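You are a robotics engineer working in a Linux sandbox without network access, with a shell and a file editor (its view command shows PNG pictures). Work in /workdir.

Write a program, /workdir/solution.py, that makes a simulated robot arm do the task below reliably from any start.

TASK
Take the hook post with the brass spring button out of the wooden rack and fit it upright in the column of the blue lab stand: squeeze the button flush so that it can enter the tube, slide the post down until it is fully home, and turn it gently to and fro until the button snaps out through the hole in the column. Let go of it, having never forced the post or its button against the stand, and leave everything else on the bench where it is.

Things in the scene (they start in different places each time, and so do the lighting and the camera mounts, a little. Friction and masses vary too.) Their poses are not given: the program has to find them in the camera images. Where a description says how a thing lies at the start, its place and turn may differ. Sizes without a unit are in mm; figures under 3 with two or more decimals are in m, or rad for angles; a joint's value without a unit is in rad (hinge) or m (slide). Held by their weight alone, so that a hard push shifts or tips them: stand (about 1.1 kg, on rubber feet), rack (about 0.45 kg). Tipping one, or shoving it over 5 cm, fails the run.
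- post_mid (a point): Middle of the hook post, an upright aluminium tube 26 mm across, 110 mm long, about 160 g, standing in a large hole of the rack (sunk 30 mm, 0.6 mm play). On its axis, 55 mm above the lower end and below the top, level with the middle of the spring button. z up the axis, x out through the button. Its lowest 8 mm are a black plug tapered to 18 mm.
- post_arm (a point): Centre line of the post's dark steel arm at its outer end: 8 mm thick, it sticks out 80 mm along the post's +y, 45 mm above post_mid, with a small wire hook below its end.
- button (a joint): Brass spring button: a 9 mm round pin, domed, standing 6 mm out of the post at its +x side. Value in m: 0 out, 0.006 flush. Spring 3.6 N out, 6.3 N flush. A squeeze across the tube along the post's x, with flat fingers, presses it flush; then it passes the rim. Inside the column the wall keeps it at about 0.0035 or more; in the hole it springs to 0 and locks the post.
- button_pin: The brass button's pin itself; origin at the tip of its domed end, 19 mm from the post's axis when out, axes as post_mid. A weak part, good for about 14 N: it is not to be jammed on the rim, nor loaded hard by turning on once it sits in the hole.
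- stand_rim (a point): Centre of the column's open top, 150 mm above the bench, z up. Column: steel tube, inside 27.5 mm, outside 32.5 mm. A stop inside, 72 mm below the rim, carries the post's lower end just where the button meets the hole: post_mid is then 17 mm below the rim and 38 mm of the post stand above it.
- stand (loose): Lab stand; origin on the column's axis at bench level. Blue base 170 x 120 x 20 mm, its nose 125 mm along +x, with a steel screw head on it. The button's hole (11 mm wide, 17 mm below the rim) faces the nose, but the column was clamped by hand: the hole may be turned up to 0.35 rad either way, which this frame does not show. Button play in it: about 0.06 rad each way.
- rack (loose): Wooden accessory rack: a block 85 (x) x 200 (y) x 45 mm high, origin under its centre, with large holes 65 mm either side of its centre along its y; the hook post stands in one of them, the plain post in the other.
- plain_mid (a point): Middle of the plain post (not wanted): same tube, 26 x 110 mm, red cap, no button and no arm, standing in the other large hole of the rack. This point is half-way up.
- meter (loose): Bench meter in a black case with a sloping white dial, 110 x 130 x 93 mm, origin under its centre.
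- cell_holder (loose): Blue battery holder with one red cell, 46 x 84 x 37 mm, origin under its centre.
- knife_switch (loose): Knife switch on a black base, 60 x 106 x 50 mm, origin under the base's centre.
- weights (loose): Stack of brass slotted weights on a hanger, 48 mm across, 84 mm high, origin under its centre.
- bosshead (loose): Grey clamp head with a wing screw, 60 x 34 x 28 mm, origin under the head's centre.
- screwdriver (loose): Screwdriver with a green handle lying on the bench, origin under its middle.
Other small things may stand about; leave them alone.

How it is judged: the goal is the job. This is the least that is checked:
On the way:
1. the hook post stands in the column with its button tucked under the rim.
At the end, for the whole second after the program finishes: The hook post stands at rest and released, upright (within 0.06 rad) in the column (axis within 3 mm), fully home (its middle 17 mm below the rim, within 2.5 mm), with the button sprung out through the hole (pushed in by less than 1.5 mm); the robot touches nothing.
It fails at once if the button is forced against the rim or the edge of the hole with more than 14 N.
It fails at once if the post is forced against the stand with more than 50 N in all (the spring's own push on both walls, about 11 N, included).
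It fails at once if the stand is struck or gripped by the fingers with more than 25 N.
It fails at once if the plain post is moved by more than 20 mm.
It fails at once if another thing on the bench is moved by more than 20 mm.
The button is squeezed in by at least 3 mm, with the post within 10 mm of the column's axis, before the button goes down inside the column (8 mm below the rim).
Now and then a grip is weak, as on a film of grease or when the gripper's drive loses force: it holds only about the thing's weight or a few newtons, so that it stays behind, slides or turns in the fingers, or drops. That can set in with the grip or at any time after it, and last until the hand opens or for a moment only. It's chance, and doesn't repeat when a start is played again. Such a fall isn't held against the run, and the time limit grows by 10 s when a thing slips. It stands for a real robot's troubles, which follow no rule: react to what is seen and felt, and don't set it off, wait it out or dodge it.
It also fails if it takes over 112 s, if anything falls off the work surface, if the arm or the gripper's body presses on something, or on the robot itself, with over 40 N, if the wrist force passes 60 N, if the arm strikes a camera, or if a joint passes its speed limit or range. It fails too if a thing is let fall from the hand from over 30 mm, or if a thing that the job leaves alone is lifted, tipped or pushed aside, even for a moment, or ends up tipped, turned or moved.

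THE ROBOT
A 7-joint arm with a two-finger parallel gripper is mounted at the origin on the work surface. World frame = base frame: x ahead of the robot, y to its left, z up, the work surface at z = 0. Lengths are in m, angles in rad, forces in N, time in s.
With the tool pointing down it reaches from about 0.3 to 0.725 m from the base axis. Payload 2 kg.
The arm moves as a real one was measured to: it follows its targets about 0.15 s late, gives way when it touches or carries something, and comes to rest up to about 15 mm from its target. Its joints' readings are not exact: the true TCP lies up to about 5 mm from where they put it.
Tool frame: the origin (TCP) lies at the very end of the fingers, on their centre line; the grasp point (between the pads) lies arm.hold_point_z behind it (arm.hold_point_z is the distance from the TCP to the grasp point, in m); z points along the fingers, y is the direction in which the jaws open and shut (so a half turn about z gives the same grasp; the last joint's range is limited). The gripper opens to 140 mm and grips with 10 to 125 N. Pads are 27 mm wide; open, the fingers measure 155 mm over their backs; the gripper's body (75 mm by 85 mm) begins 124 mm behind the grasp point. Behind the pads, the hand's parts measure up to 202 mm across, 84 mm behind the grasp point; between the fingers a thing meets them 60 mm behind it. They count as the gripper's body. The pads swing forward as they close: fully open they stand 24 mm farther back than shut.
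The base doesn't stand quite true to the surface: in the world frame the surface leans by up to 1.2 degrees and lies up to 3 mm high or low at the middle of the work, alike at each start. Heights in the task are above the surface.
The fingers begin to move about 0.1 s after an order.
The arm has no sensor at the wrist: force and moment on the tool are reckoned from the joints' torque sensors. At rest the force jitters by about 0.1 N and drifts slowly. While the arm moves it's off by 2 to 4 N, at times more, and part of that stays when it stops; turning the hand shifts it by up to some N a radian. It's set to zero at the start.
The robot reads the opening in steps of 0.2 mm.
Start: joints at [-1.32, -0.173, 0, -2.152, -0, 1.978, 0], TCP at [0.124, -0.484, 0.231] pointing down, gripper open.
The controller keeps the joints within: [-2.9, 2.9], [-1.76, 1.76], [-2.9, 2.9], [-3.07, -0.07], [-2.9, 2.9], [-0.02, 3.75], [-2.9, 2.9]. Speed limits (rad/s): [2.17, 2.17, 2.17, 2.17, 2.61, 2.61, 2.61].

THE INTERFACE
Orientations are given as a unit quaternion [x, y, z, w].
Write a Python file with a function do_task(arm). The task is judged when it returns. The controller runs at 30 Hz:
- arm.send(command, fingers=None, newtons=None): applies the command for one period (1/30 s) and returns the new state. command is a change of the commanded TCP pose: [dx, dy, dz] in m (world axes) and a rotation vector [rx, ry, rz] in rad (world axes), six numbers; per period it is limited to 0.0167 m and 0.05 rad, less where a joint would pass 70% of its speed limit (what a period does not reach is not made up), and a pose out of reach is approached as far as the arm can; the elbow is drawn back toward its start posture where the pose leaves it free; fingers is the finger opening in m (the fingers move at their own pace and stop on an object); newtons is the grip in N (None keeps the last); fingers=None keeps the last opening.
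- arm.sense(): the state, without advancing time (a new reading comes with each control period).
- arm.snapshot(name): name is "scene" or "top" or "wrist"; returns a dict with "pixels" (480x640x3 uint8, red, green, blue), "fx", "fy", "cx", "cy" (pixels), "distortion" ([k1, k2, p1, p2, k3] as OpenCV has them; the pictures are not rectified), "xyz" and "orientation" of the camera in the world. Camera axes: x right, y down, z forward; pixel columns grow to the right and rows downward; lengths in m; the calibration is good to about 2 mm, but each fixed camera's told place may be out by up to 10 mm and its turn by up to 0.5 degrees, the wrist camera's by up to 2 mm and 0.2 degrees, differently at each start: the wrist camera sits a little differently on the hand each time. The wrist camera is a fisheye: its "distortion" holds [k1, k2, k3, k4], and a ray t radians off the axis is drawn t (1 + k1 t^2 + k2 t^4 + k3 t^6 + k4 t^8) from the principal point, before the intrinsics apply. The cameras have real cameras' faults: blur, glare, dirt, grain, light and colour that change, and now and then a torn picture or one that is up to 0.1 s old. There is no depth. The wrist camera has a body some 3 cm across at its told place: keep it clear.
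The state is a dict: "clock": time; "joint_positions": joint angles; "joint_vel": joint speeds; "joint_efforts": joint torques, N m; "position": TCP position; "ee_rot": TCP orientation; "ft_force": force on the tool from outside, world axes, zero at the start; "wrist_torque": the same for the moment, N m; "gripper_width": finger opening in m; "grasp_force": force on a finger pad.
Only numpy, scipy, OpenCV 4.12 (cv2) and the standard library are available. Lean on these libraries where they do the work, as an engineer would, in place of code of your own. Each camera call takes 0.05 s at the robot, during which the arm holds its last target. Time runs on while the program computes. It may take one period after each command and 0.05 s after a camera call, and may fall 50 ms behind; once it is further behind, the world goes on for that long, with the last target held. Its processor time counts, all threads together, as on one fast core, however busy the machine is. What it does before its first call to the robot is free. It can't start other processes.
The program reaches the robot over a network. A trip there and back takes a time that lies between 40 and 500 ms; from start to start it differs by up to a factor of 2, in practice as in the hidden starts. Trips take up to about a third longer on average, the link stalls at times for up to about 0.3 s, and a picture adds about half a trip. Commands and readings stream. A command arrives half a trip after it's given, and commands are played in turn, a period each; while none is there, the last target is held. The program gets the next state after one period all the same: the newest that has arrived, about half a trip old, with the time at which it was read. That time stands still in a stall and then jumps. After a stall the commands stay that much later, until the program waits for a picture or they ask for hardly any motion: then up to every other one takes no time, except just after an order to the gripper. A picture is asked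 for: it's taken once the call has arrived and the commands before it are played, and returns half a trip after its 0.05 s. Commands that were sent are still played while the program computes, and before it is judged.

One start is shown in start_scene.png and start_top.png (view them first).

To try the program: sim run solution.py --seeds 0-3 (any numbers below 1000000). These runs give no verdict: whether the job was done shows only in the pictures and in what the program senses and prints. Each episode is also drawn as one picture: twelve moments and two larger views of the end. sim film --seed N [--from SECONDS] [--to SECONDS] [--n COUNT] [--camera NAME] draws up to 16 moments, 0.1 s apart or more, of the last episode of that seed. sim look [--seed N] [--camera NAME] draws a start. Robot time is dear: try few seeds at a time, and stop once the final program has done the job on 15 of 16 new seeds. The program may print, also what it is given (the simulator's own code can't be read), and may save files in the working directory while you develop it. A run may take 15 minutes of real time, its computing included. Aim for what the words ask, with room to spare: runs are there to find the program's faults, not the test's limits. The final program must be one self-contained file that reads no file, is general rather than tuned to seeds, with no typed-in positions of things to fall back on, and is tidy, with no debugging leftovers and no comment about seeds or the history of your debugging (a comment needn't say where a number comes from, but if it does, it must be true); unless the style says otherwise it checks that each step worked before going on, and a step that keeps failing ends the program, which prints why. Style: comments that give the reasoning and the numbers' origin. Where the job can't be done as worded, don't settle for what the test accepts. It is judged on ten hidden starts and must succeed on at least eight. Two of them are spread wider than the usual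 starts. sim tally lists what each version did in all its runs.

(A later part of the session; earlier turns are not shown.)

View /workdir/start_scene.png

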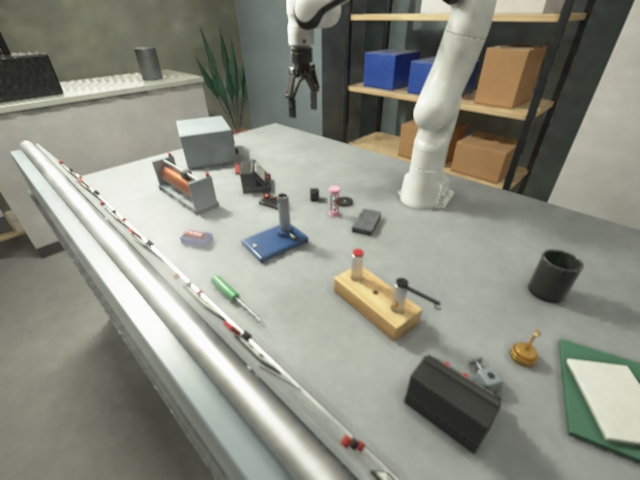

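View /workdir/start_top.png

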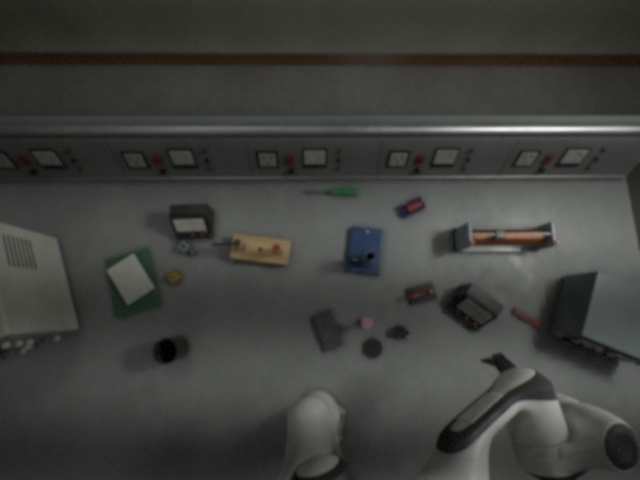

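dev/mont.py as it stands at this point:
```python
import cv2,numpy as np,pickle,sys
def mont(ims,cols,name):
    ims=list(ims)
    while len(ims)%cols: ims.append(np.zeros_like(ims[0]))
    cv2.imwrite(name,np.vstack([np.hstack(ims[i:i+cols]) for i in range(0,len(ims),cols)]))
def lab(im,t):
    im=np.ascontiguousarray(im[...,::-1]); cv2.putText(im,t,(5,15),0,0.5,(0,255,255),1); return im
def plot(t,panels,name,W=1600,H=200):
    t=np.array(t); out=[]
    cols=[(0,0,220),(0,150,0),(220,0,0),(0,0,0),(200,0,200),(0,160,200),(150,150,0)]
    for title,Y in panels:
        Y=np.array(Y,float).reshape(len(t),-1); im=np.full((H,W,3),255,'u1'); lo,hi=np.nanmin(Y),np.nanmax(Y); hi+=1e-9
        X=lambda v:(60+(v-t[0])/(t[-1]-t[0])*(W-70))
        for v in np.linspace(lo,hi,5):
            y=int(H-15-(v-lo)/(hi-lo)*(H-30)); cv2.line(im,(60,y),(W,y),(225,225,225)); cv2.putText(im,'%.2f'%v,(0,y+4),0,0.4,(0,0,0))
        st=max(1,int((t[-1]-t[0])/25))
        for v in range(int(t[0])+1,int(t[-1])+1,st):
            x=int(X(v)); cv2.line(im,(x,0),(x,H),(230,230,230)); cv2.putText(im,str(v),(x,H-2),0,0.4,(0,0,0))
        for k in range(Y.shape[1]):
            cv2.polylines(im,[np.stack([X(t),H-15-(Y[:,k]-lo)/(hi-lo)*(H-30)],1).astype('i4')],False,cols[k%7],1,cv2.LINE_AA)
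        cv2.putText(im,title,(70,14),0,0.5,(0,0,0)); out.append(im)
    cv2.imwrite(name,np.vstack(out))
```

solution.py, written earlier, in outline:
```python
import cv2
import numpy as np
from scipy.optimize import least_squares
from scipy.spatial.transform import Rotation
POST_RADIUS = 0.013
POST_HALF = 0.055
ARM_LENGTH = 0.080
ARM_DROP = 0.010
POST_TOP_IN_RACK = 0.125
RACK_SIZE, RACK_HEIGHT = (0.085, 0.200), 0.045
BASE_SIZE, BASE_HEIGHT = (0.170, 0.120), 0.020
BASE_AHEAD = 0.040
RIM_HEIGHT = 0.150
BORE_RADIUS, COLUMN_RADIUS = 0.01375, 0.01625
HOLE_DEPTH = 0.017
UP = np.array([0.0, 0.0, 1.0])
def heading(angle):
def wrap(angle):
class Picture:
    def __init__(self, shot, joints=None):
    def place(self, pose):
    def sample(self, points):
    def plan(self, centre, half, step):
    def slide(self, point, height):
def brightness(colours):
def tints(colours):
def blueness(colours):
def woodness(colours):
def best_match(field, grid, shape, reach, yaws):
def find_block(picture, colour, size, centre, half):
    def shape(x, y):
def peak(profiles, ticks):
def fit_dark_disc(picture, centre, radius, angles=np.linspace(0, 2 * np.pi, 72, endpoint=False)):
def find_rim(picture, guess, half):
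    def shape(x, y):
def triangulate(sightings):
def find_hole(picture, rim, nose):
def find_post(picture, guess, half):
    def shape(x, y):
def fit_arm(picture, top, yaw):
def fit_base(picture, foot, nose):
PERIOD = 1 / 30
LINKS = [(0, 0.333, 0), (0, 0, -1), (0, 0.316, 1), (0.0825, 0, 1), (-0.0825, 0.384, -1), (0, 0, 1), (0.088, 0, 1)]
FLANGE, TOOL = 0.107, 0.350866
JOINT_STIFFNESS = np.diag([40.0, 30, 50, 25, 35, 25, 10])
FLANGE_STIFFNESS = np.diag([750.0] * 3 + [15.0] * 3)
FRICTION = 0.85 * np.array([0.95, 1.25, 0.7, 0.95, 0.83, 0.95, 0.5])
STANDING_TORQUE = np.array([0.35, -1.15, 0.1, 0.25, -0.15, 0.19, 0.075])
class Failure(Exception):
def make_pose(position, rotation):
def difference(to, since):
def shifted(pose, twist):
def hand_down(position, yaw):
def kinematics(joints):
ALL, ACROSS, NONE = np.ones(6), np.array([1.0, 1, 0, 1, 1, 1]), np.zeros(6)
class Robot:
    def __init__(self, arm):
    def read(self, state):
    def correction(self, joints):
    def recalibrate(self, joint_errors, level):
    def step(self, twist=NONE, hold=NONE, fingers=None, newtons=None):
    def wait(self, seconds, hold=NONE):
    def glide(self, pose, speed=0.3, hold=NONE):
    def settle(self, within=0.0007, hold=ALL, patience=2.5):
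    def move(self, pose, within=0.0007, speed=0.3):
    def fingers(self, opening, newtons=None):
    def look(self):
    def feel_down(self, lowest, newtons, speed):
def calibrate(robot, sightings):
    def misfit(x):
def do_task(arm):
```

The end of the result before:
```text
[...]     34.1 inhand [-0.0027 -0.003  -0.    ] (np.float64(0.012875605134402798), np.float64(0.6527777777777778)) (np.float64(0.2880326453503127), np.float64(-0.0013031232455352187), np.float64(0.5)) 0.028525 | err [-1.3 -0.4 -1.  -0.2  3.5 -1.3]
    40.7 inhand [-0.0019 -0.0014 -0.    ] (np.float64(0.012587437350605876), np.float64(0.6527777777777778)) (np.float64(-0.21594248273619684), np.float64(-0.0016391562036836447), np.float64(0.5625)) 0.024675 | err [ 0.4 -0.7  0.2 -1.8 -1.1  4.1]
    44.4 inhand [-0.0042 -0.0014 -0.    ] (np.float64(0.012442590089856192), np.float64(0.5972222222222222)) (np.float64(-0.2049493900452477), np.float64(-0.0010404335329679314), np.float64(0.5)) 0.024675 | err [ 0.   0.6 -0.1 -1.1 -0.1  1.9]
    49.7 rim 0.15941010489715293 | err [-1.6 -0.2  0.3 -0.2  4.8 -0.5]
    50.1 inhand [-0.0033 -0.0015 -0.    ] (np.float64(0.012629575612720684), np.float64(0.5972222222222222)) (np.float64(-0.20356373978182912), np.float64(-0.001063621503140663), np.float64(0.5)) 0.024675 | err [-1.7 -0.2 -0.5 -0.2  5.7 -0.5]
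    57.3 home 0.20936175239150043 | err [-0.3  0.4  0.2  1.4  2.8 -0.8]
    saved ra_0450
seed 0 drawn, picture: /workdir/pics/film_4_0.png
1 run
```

```bash
cd /workdir; cat > dev/show.py <<'EOF'
import sys,glob; sys.path.insert(0,'dev'); sys.path.insert(0,'.')
from mont import *
from solution import difference
log,sn=pickle.load(open(glob.glob('data/%s*'%sys.argv[1])[0],'rb'))
a,b=float(sys.argv[2]),float(sys.argv[3])
l=[x for x in log if a<x[0]['clock']<b]; t=[x[0]['clock'] for x in l]
e=np.array([difference(x[2],x[1]) for x in l])*1e3
F=np.array([x[0]['ft_force'] for x in l]); M=np.array([x[0]['wrist_torque'] for x in l])
plot(t,[('z',[[x[2][2,3]*1e3,x[1][2,3]*1e3] for x in l]),('err',np.clip(e[:,:3],-6,6)),('rot',np.clip(e[:,3:],-20,20)),('F',np.clip(F-np.median(F,0),-15,20)),('M',np.clip(M-np.median(M,0),-1,1)),('w,gf',[[min(x[0]['gripper_width']*1e3,50),x[0]['grasp_force']] for x in l]),('slide',[x[4] for x in l])],'m2.png',W=1900,H=180)
w=[s for s in sn if s[0]=='wrist' and a<s[2]['clock']<b]
if w: mont([lab(cv2.resize(s[1]['pixels'][220:400,250:430],(470,470),interpolation=cv2.INTER_CUBIC),'%.1f'%s[2]['clock']) for s in w],4,'m1.png')
EOF
python3 dev/show.py ra 22 70
```

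View /workdir/m1.png

View /workdir/m2.png

View /workdir/pics/film_4_0.png

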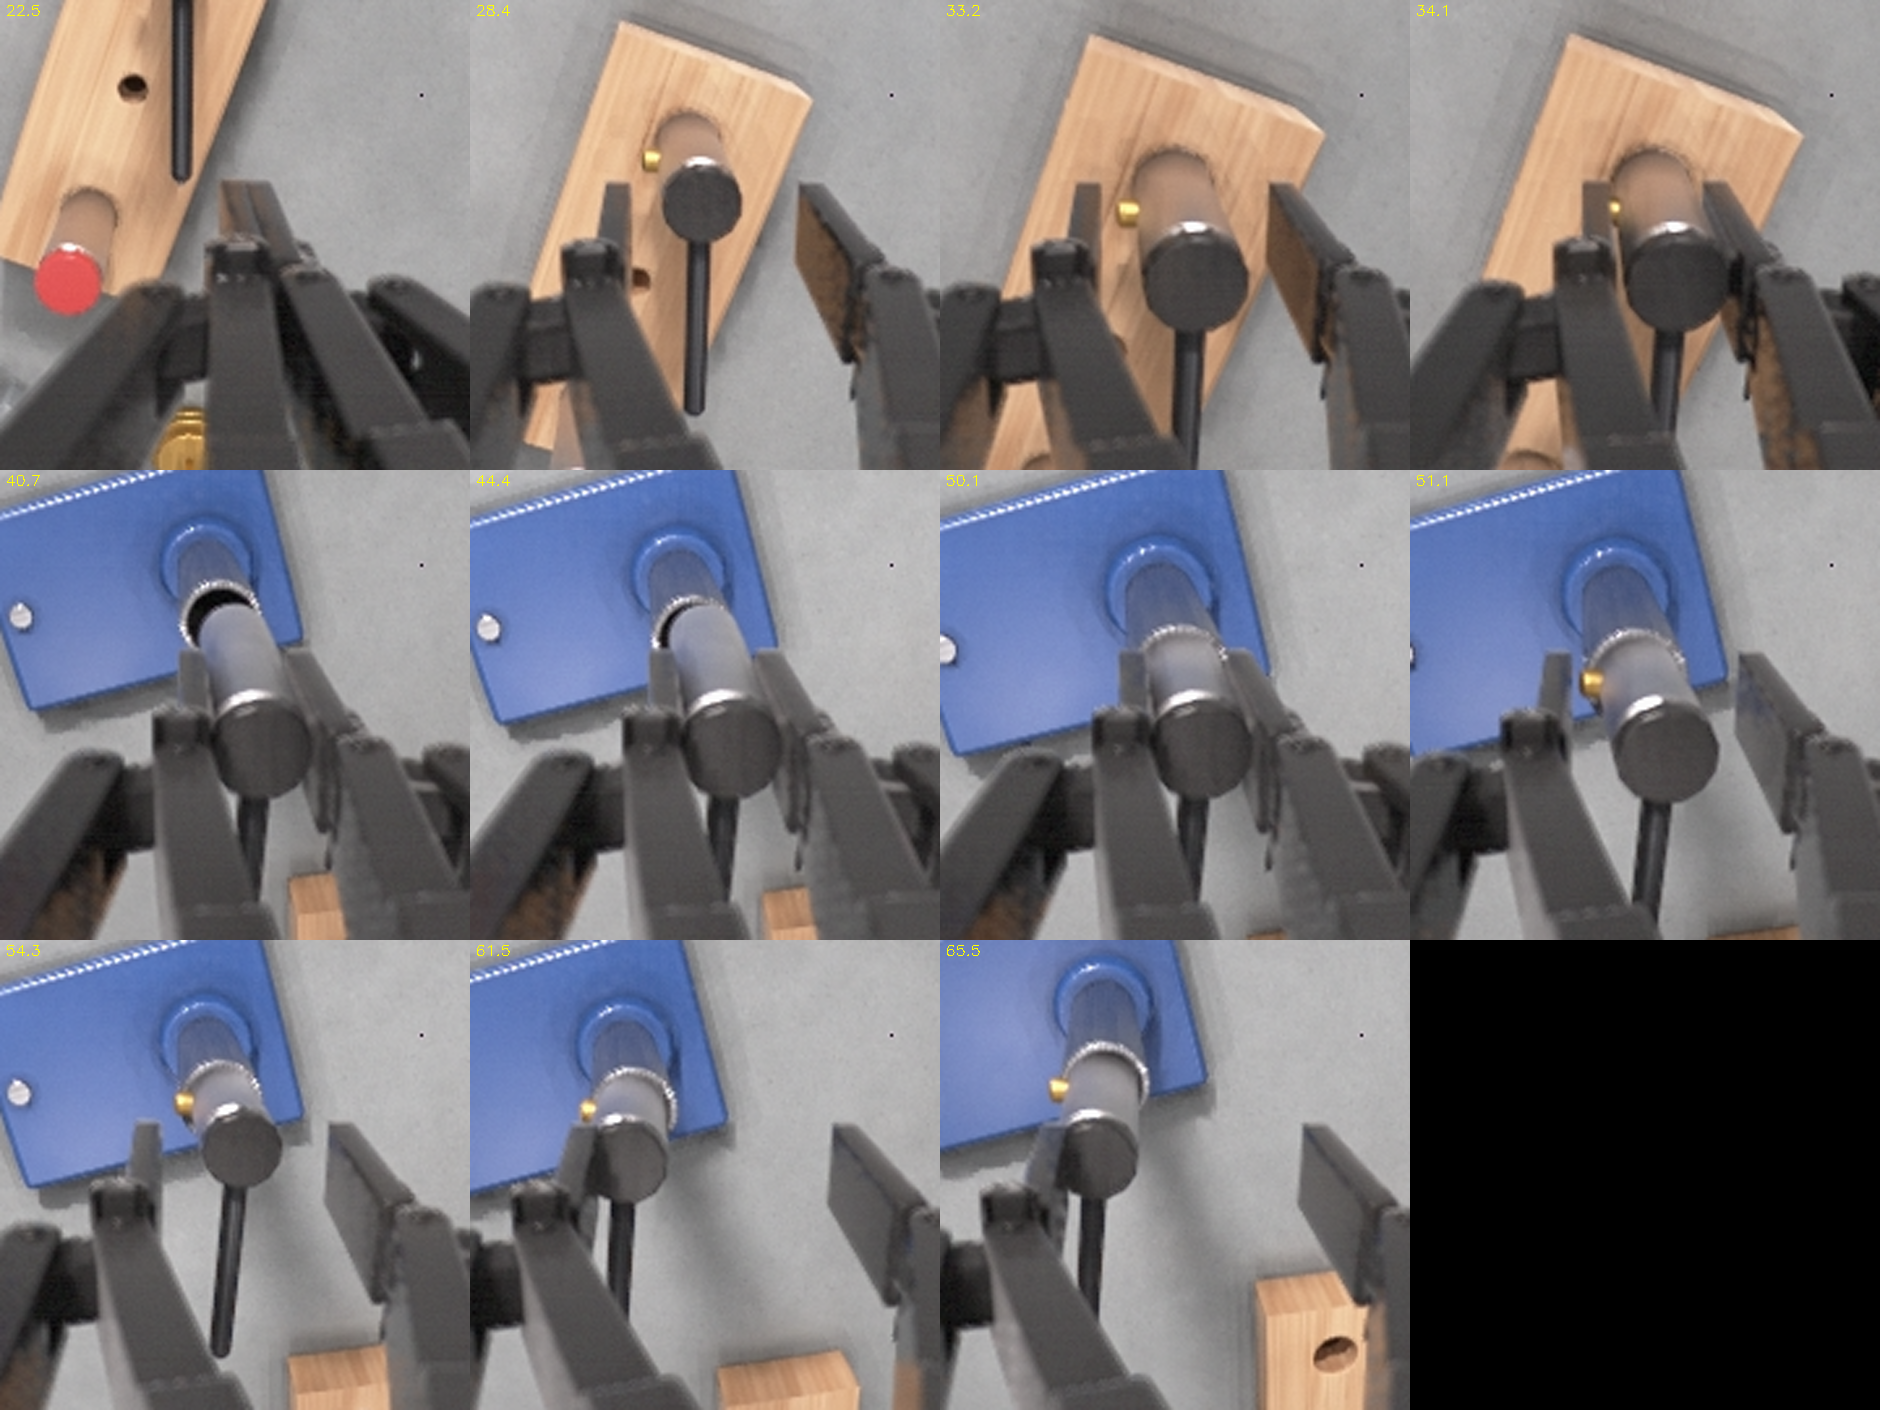

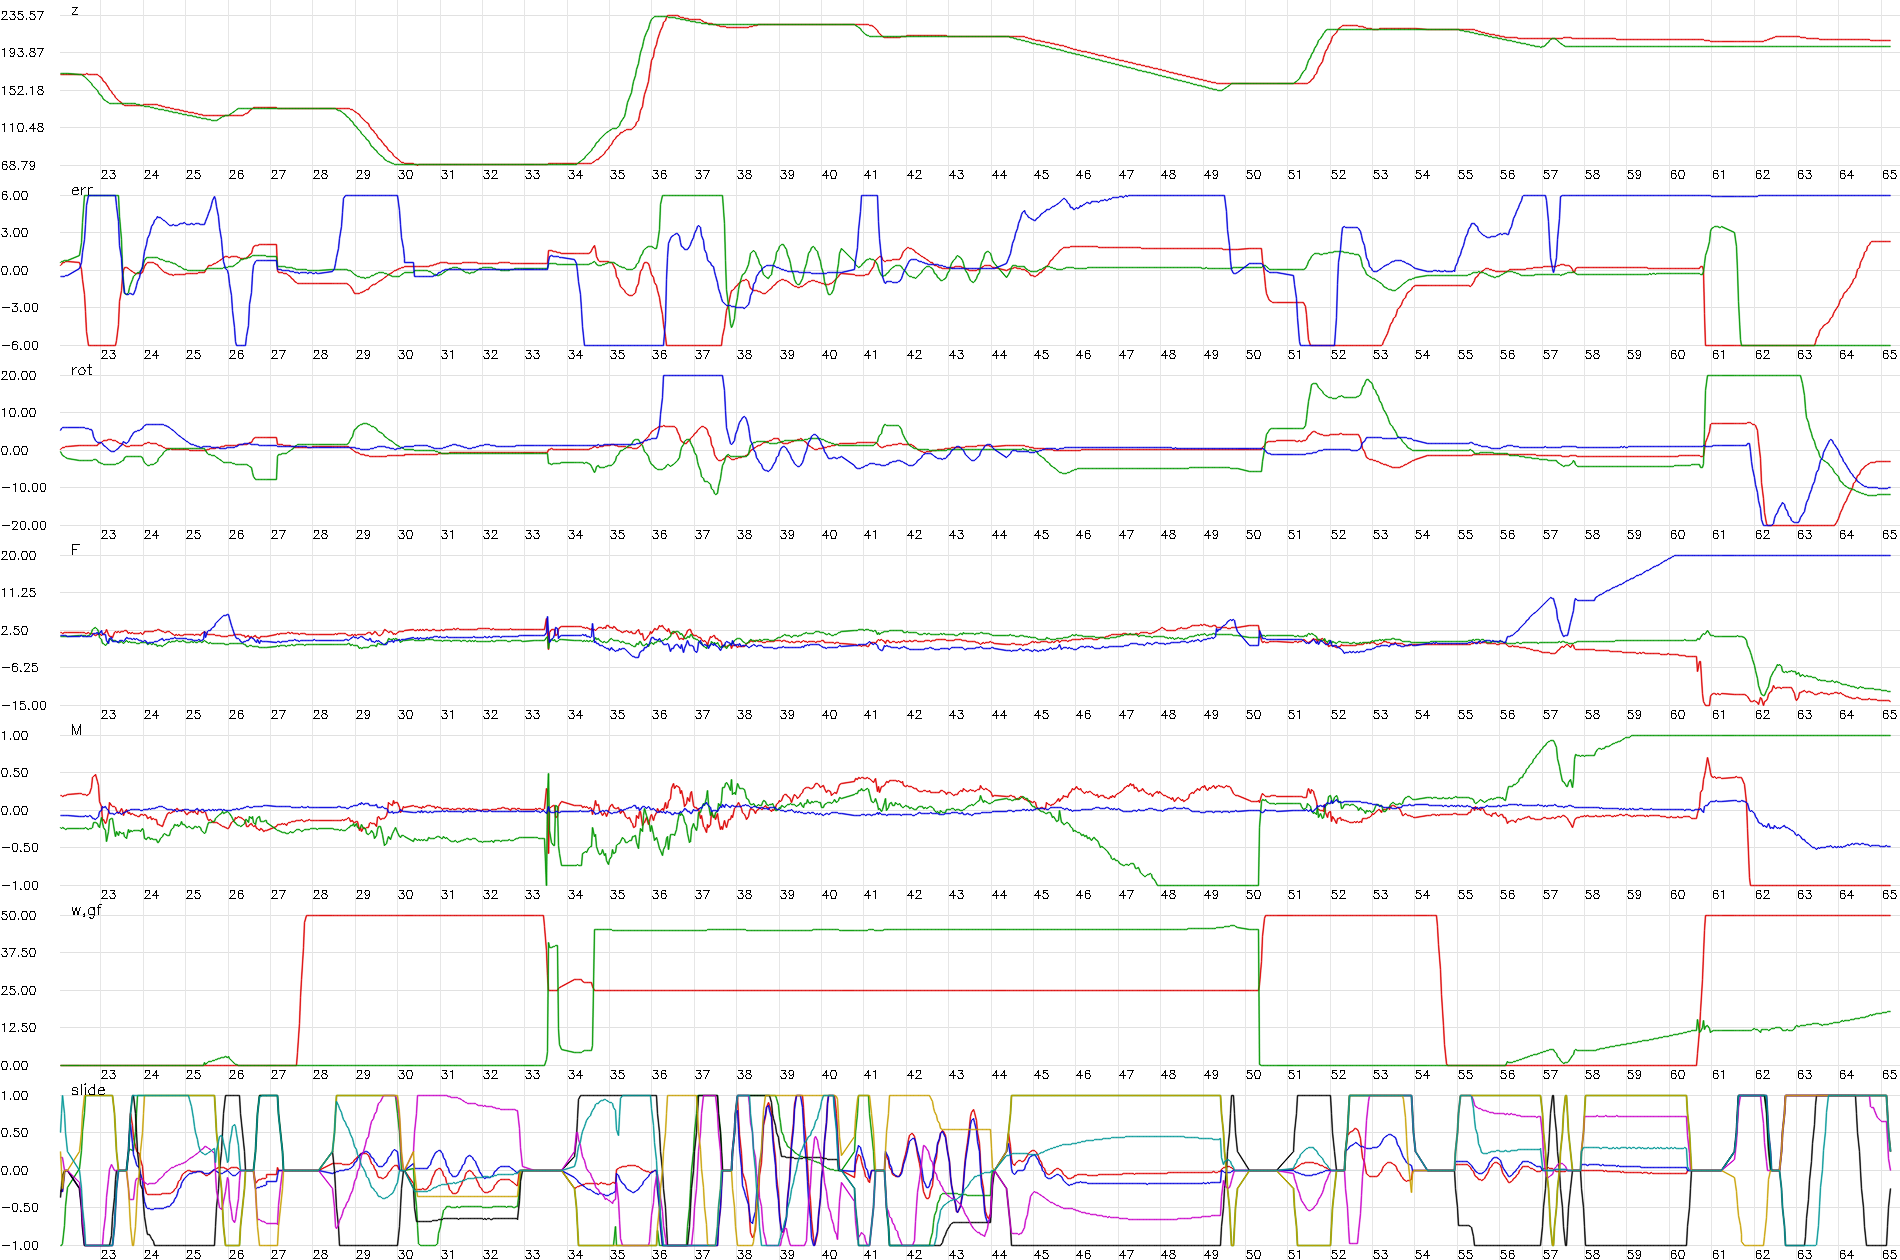

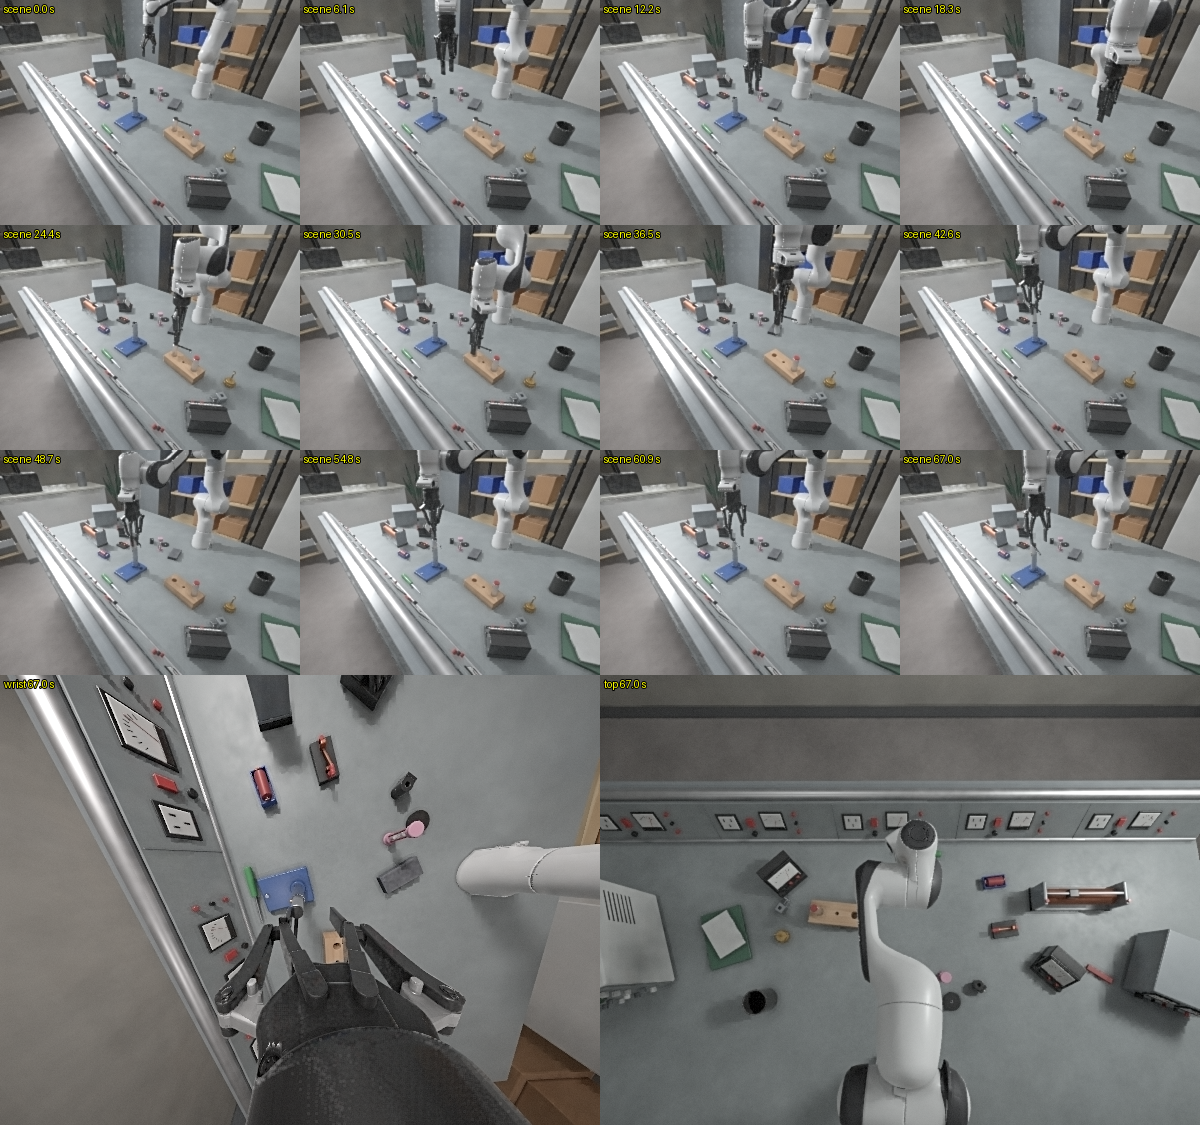

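```bash
cd /workdir; python3 - <<'EOF'
import sys,glob; sys.path.insert(0,'dev'); sys.path.insert(0,'.')
from mont import *
from solution import difference
np.set_printoptions(precision=2,suppress=True,linewidth=200)
log,sn=pickle.load(open(glob.glob('data/ra*')[0],'rb'))
for x in log:
    t=x[0]['clock']
    if 26.2<t<27.3 or 33.3<t<34.7: print('%.3f'%t,difference(x[2],x[1])*1e3,x[4],x[3]*1e3,x[0]['gripper_width'],round(x[0]['grasp_force'],1))
l=[x for x in log if 37<x[0]['clock']<45]
q=np.array([x[0]['joint_positions'] for x in l]); s=np.array([x[4] for x in l])
plot([x[0]['clock'] for x in l],[('q%d'%(j+1),np.c_[np.clip((q[:,j]-q[-1,j])*1e3,-20,20),s[:,j]*5]) for j in range(7)],'m2.png',H=150)
EOF
```

View /workdir/m2.png

```text
26.233 [ 1.01  0.62 -7.46  1.34 -3.79  1.19] [ 0.02 -1.   -0.04  1.   -0.38 -1.    0.33] [ 0.51  0.78  0.21  2.34 -1.59 -2.87] 0.0 0.0
26.275 [ 0.97  0.72 -7.71  1.36 -3.78  1.37] [ 0.01 -1.   -0.01  1.   -0.14 -1.    0.12] [ 0.51  0.78  0.21  2.34 -1.59 -2.87] 0.0 0.0
26.300 [ 0.95  0.81 -7.64  1.41 -3.85  1.53] [ 0.   -0.75  0.    0.75  0.   -0.75  0.  ] [ 0.51  0.78  0.21  2.34 -1.59 -2.87] 0.0 0.0
26.342 [ 0.93  0.85 -7.51  1.43 -3.84  1.6 ] [ 0.  -0.5  0.   0.5  0.  -0.5  0. ] [ 0.51  0.78  0.21  2.34 -1.59 -2.87] 0.0 0.0
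26.375 [ 0.92  0.88 -7.02  1.46 -3.81  1.66] [ 0.   -0.25  0.    0.25  0.   -0.25  0.  ] [ 0.51  0.78  0.21  2.34 -1.59 -2.87] 0.0 0.0
26.408 [ 0.95  0.91 -6.32  1.5  -3.81  1.66] [0. 0. 0. 0. 0. 0. 0.] [ 0.51  0.78  0.21  2.34 -1.59 -2.87] 0.0 0.0
26.433 [ 1.02  0.94 -5.32  1.59 -3.89  1.66] [0. 0. 0. 0. 0. 0. 0.] [ 0.51  0.78  0.21  2.34 -1.59 -2.87] 0.0 0.0
26.475 [ 1.09  0.97 -4.43  1.68 -4.01  1.65] [0. 0. 0. 0. 0. 0. 0.] [ 0.51  0.78  0.21  2.34 -1.59 -2.87] 0.0 0.0
26.500 [ 1.23  1.02 -2.76  1.89 -4.34  1.62] [0. 0. 0. 0. 0. 0. 0.] [ 0.51  0.78  0.21  2.34 -1.59 -2.87] 0.0 0.0
26.542 [ 1.3   1.04 -1.77  2.04 -4.59  1.6 ] [0. 0. 0. 0. 0. 0. 0.] [ 0.51  0.78  0.21  2.34 -1.59 -2.87] 0.0 0.0
26.575 [ 1.6   1.13 -0.36  2.54 -5.89  1.55] [0. 0. 0. 0. 0. 0. 0.] [ 0.51  0.78  0.21  2.34 -1.59 -2.87] 0.0 0.0
26.608 [ 1.87  1.18  0.37  2.99 -7.16  1.49] [0. 0. 0. 0. 0. 0. 0.] [ 0.51  0.78  0.21  2.34 -1.59 -2.87] 0.0 0.0
26.642 [ 1.98  1.2   0.71  3.2  -7.74  1.44] [-0.18  0.25 -0.25  0.25 -0.25 -0.25  0.25] [ 0.41  0.72  0.18  2.22 -1.2  -2.9 ] 0.0 0.0
26.675 [ 2.    1.19  0.75  3.24 -7.8   1.4 ] [-0.16  0.5  -0.25  0.5  -0.5  -0.5   0.5 ] [ 0.3   0.67  0.15  2.09 -0.81 -2.92] 0.0 0.0
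26.700 [ 2.    1.16  0.74  3.25 -7.78  1.35] [-0.14  0.75 -0.23  0.75 -0.65 -0.75  0.75] [ 0.2   0.61  0.11  1.96 -0.42 -2.94] 0.0 0.0
26.742 [ 2.    1.15  0.74  3.26 -7.78  1.33] [-0.13  1.   -0.23  1.   -0.66 -1.    0.97] [ 0.1   0.56  0.08  1.83 -0.03 -2.96] 0.0 0.0
26.767 [ 2.01  1.14  0.74  3.27 -7.78  1.31] [-0.12  1.   -0.22  1.   -0.67 -1.    0.99] [-0.01  0.5   0.05  1.7   0.36 -2.98] 0.0 0.0
26.800 [ 2.01  1.13  0.74  3.28 -7.78  1.29] [-0.12  1.   -0.21  1.   -0.68 -1.    0.99] [-0.11  0.45  0.02  1.57  0.75 -2.99] 0.0 0.0
26.833 [ 2.01  1.13  0.75  3.3  -7.78  1.28] [-0.11  1.   -0.21  1.   -0.69 -1.    1.  ] [-0.22  0.4  -0.01  1.43  1.14 -3.01] 0.0 0.0
26.875 [ 2.01  1.13  0.74  3.3  -7.77  1.28] [-0.11  1.   -0.21  1.   -0.7  -1.    1.  ] [-0.32  0.34 -0.04  1.3   1.53 -3.03] 0.0 0.0
26.908 [ 2.02  1.11  0.74  3.31 -7.77  1.24] [-0.1   1.   -0.19  1.   -0.71 -1.    1.  ] [-0.42  0.29 -0.07  1.17  1.92 -3.04] 0.0 0.0
26.917 [ 2.03  1.06  0.73  3.3  -7.74  1.15] [-0.06  1.   -0.16  1.   -0.71 -1.    1.  ] [-0.53  0.24 -0.1   1.03  2.31 -3.05] 0.0 0.0
26.917 [ 2.03  1.05  0.73  3.31 -7.75  1.12] [-0.06  1.   -0.16  1.   -0.72 -1.    1.  ] [-0.64  0.19 -0.13  0.9   2.7  -3.05] 0.0 0.0
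26.917 [ 2.03  1.05  0.73  3.31 -7.75  1.12] [-0.06  1.   -0.16  1.   -0.72 -1.    1.  ] [-0.74  0.14 -0.17  0.77  3.09 -3.06] 0.0 0.0
26.917 [ 2.03  1.05  0.73  3.31 -7.75  1.12] [-0.06  1.   -0.16  1.   -0.72 -1.    1.  ] [-0.85  0.1  -0.2   0.64  3.48 -3.07] 0.0 0.0
26.917 [ 2.03  1.05  0.73  3.31 -7.75  1.12] [-0.06  1.   -0.16  1.   -0.72 -1.    1.  ] [-0.95  0.05 -0.23  0.5   3.87 -3.08] 0.0 0.0
26.917 [ 2.03  1.05  0.73  3.31 -7.75  1.12] [-0.06  1.   -0.16  1.   -0.72 -1.    1.  ] [-1.06 -0.   -0.26  0.37  4.26 -3.08] 0.0 0.0
27.133 [ 2.03  1.05  0.73  3.31 -7.75  1.12] [-0.06  1.   -0.16  1.   -0.72 -1.    1.  ] [-1.16 -0.05 -0.29  0.24  4.64 -3.09] 0.0 0.0
27.175 [-0.04  0.3   0.07  1.5  -1.64  0.89] [ 0.03  1.   -0.08  1.   -0.73 -1.    0.99] [-1.16 -0.06 -0.29  0.21  4.68 -3.09] 0.0 0.0
27.200 [-0.17  0.27  0.02  1.39 -1.27  0.9 ] [ 0.    0.75  0.    0.75 -0.48 -0.75  0.74] [-1.16 -0.06 -0.29  0.21  4.68 -3.09] 0.0 0.0
27.233 [-0.21  0.26  0.01  1.36 -1.15  0.9 ] [ 0.    0.5   0.    0.5  -0.23 -0.5   0.49] [-1.16 -0.06 -0.29  0.21  4.68 -3.09] 0.0 0.0
27.275 [-0.24  0.25 -0.    1.34 -1.07  0.9 ] [ 0.    0.25  0.    0.25  0.   -0.25  0.24] [-1.16 -0.06 -0.29  0.21  4.68 -3.09] 0.0 0.0
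33.333 [ 0.51  0.14  0.04 -0.61 -0.97  1.17] [0. 0. 0. 0. 0. 0. 0.] [-0.04  0.45  0.01  1.35 -3.02 -3.48] 0.05005 0.0
33.367 [ 0.52  0.14  0.04 -0.6  -0.98  1.16] [0. 0. 0. 0. 0. 0. 0.] [-0.04  0.45  0.01  1.35 -3.02 -3.48] 0.05005 0.0
33.400 [ 0.52  0.15  0.04 -0.6  -0.98  1.17] [0. 0. 0. 0. 0. 0. 0.] [-0.04  0.45  0.01  1.35 -3.02 -3.48] 0.05005 0.0
33.433 [ 0.52  0.14  0.04 -0.6  -0.98  1.17] [0. 0. 0. 0. 0. 0. 0.] [-0.04  0.45  0.01  1.35 -3.02 -3.48] 0.05005 0.0
33.467 [ 0.52  0.14  0.04 -0.6  -0.98  1.17] [0. 0. 0. 0. 0. 0. 0.] [-0.04  0.45  0.01  1.35 -3.02 -3.48] 0.046024999999999996 0.0
33.500 [ 0.52  0.14  0.04 -0.6  -0.98  1.16] [0. 0. 0. 0. 0. 0. 0.] [-0.04  0.45  0.01  1.35 -3.02 -3.48] 0.038149999999999996 1.8
33.533 [ 0.53  0.14  0.04 -0.59 -1.01  1.16] [0. 0. 0. 0. 0. 0. 0.] [-0.04  0.45  0.01  1.35 -3.02 -3.48] 0.029925 4.5
33.558 [ 1.56  0.46  0.66  0.18 -3.56  1.18] [0. 0. 0. 0. 0. 0. 0.] [-0.04  0.45  0.01  1.35 -3.02 -3.48] 0.02485 40.8
33.592 [ 1.55  0.5   1.04  0.24 -3.67  1.24] [0. 0. 0. 0. 0. 0. 0.] [-0.04  0.45  0.01  1.35 -3.02 -3.48] 0.02485 39.2
33.633 [ 1.52  0.51  1.16  0.29 -3.8   1.25] [0. 0. 0. 0. 0. 0. 0.] [-0.04  0.45  0.01  1.35 -3.02 -3.48] 0.02485 39.3
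33.667 [ 1.45  0.48  1.09  0.24 -3.65  1.25] [0. 0. 0. 0. 0. 0. 0.] [-0.04  0.45  0.01  1.35 -3.02 -3.48] 0.02485 39.5
33.700 [ 1.45  0.48  1.09  0.24 -3.65  1.25] [0. 0. 0. 0. 0. 0. 0.] [-0.04  0.45  0.01  1.35 -3.02 -3.48] 0.02485 39.5
33.733 [ 1.45  0.48  1.09  0.24 -3.65  1.26] [0. 0. 0. 0. 0. 0. 0.] [-0.04  0.45  0.01  1.35 -3.02 -3.48] 0.024675 39.8
33.767 [ 1.42  0.47  1.07  0.22 -3.59  1.25] [0. 0. 0. 0. 0. 0. 0.] [-0.04  0.45  0.01  1.35 -3.02 -3.48] 0.024675 39.8
33.800 [ 1.42  0.48  1.07  0.22 -3.59  1.26] [0. 0. 0. 0. 0. 0. 0.] [-0.04  0.45  0.01  1.35 -3.02 -3.48] 0.02555 12.1
33.825 [ 1.36  0.46  1.03  0.19 -3.49  1.25] [0. 0. 0. 0. 0. 0. 0.] [-0.04  0.45  0.01  1.35 -3.02 -3.48] 0.025725 7.0
33.867 [ 1.34  0.45  1.01  0.18 -3.45  1.25] [0. 0. 0. 0. 0. 0. 0.] [-0.04  0.45  0.01  1.35 -3.02 -3.48] 0.026075 5.3
34.175 [ 1.35  0.45  0.88  0.18 -3.46  1.25] [-0.24 -0.25 -0.1   0.19  0.25 -0.25  0.05] [-0.11  0.44  0.01  1.35 -2.87 -3.5 ] 0.028525 4.2
34.208 [ 1.34  0.45  0.5   0.18 -3.46  1.25] [-0.23 -0.5  -0.12  0.44  0.5  -0.5   0.14] [-0.17  0.42  0.01  1.35 -2.73 -3.51] 0.028525 4.2
34.233 [ 1.34  0.45 -0.11  0.18 -3.46  1.25] [-0.22 -0.75 -0.14  0.69  0.5  -0.75  0.23] [-0.24  0.41  0.01  1.35 -2.59 -3.53] 0.028525 4.2
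34.275 [ 1.34  0.45 -0.94  0.18 -3.46  1.25] [-0.21 -1.   -0.16  0.94  0.41 -1.    0.31] [-0.3   0.39  0.01  1.35 -2.45 -3.54] 0.028525 4.2
34.308 [ 1.34  0.45 -1.95  0.18 -3.46  1.26] [-0.21 -1.   -0.18  1.    0.33 -1.    0.39] [-0.37  0.38  0.01  1.35 -2.31 -3.56] 0.028525 4.2
34.342 [ 1.34  0.45 -3.15  0.18 -3.46  1.25] [-0.2  -1.   -0.2   1.    0.25 -1.    0.46] [-0.44  0.36  0.01  1.35 -2.17 -3.57] 0.028525 4.2
34.367 [ 1.34  0.45 -4.51  0.17 -3.45  1.26] [-0.2  -1.   -0.21  1.    0.19 -1.    0.52] [-0.5   0.35  0.01  1.35 -2.03 -3.59] 0.028 4.6
34.400 [ 1.35  0.45 -6.01  0.18 -3.47  1.25] [-0.19 -1.   -0.22  1.    0.12 -1.    0.58] [-0.57  0.34  0.01  1.35 -1.88 -3.6 ] 0.02765 4.8
34.442 [ 1.34  0.45 -7.63  0.18 -3.46  1.26] [-0.18 -1.   -0.24  1.    0.07 -1.    0.62] [-0.63  0.32  0.01  1.35 -1.74 -3.62] 0.02765 4.8
34.467 [ 1.34  0.45 -9.36  0.18 -3.46  1.26] [-0.18 -1.   -0.25  1.    0.03 -1.    0.66] [-0.7   0.31  0.01  1.35 -1.6  -3.63] 0.02765 4.8
34.508 [  1.36   0.46 -11.15   0.2   -3.52   1.25] [-0.18 -1.   -0.26  1.   -0.01 -1.    0.7 ] [-0.77  0.29  0.01  1.35 -1.46 -3.64] 0.02765 4.8
34.542 [  1.44   0.48 -12.85   0.3   -3.84   1.26] [-0.18 -1.   -0.27  1.   -0.05 -1.    0.73] [-0.84  0.28  0.01  1.35 -1.29 -3.66] 0.02765 4.8
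34.567 [  1.58   0.53 -14.46   0.49  -4.42   1.26] [-0.18 -1.   -0.28  1.   -0.08 -1.    0.76] [-0.92  0.26  0.01  1.35 -1.09 -3.67] 0.02765 4.7
34.608 [  1.69   0.58 -16.05   0.67  -4.96   1.27] [-0.18 -1.   -0.28  1.   -0.11 -1.    0.79] [-1.    0.23  0.01  1.35 -0.87 -3.69] 0.02625 6.6
34.642 [  1.92   0.67 -16.97   1.04  -6.03   1.29] [-0.18 -1.   -0.3   1.   -0.17 -1.    0.84] [-1.1   0.21  0.01  1.35 -0.58 -3.71] 0.024675 45.0
34.675 [  1.62   0.61 -17.74   0.96  -5.53   1.3 ] [-0.18 -1.   -0.31  1.   -0.21 -1.    0.87] [-1.18  0.18  0.01  1.35 -0.32 -3.72] 0.024675 45.0
```

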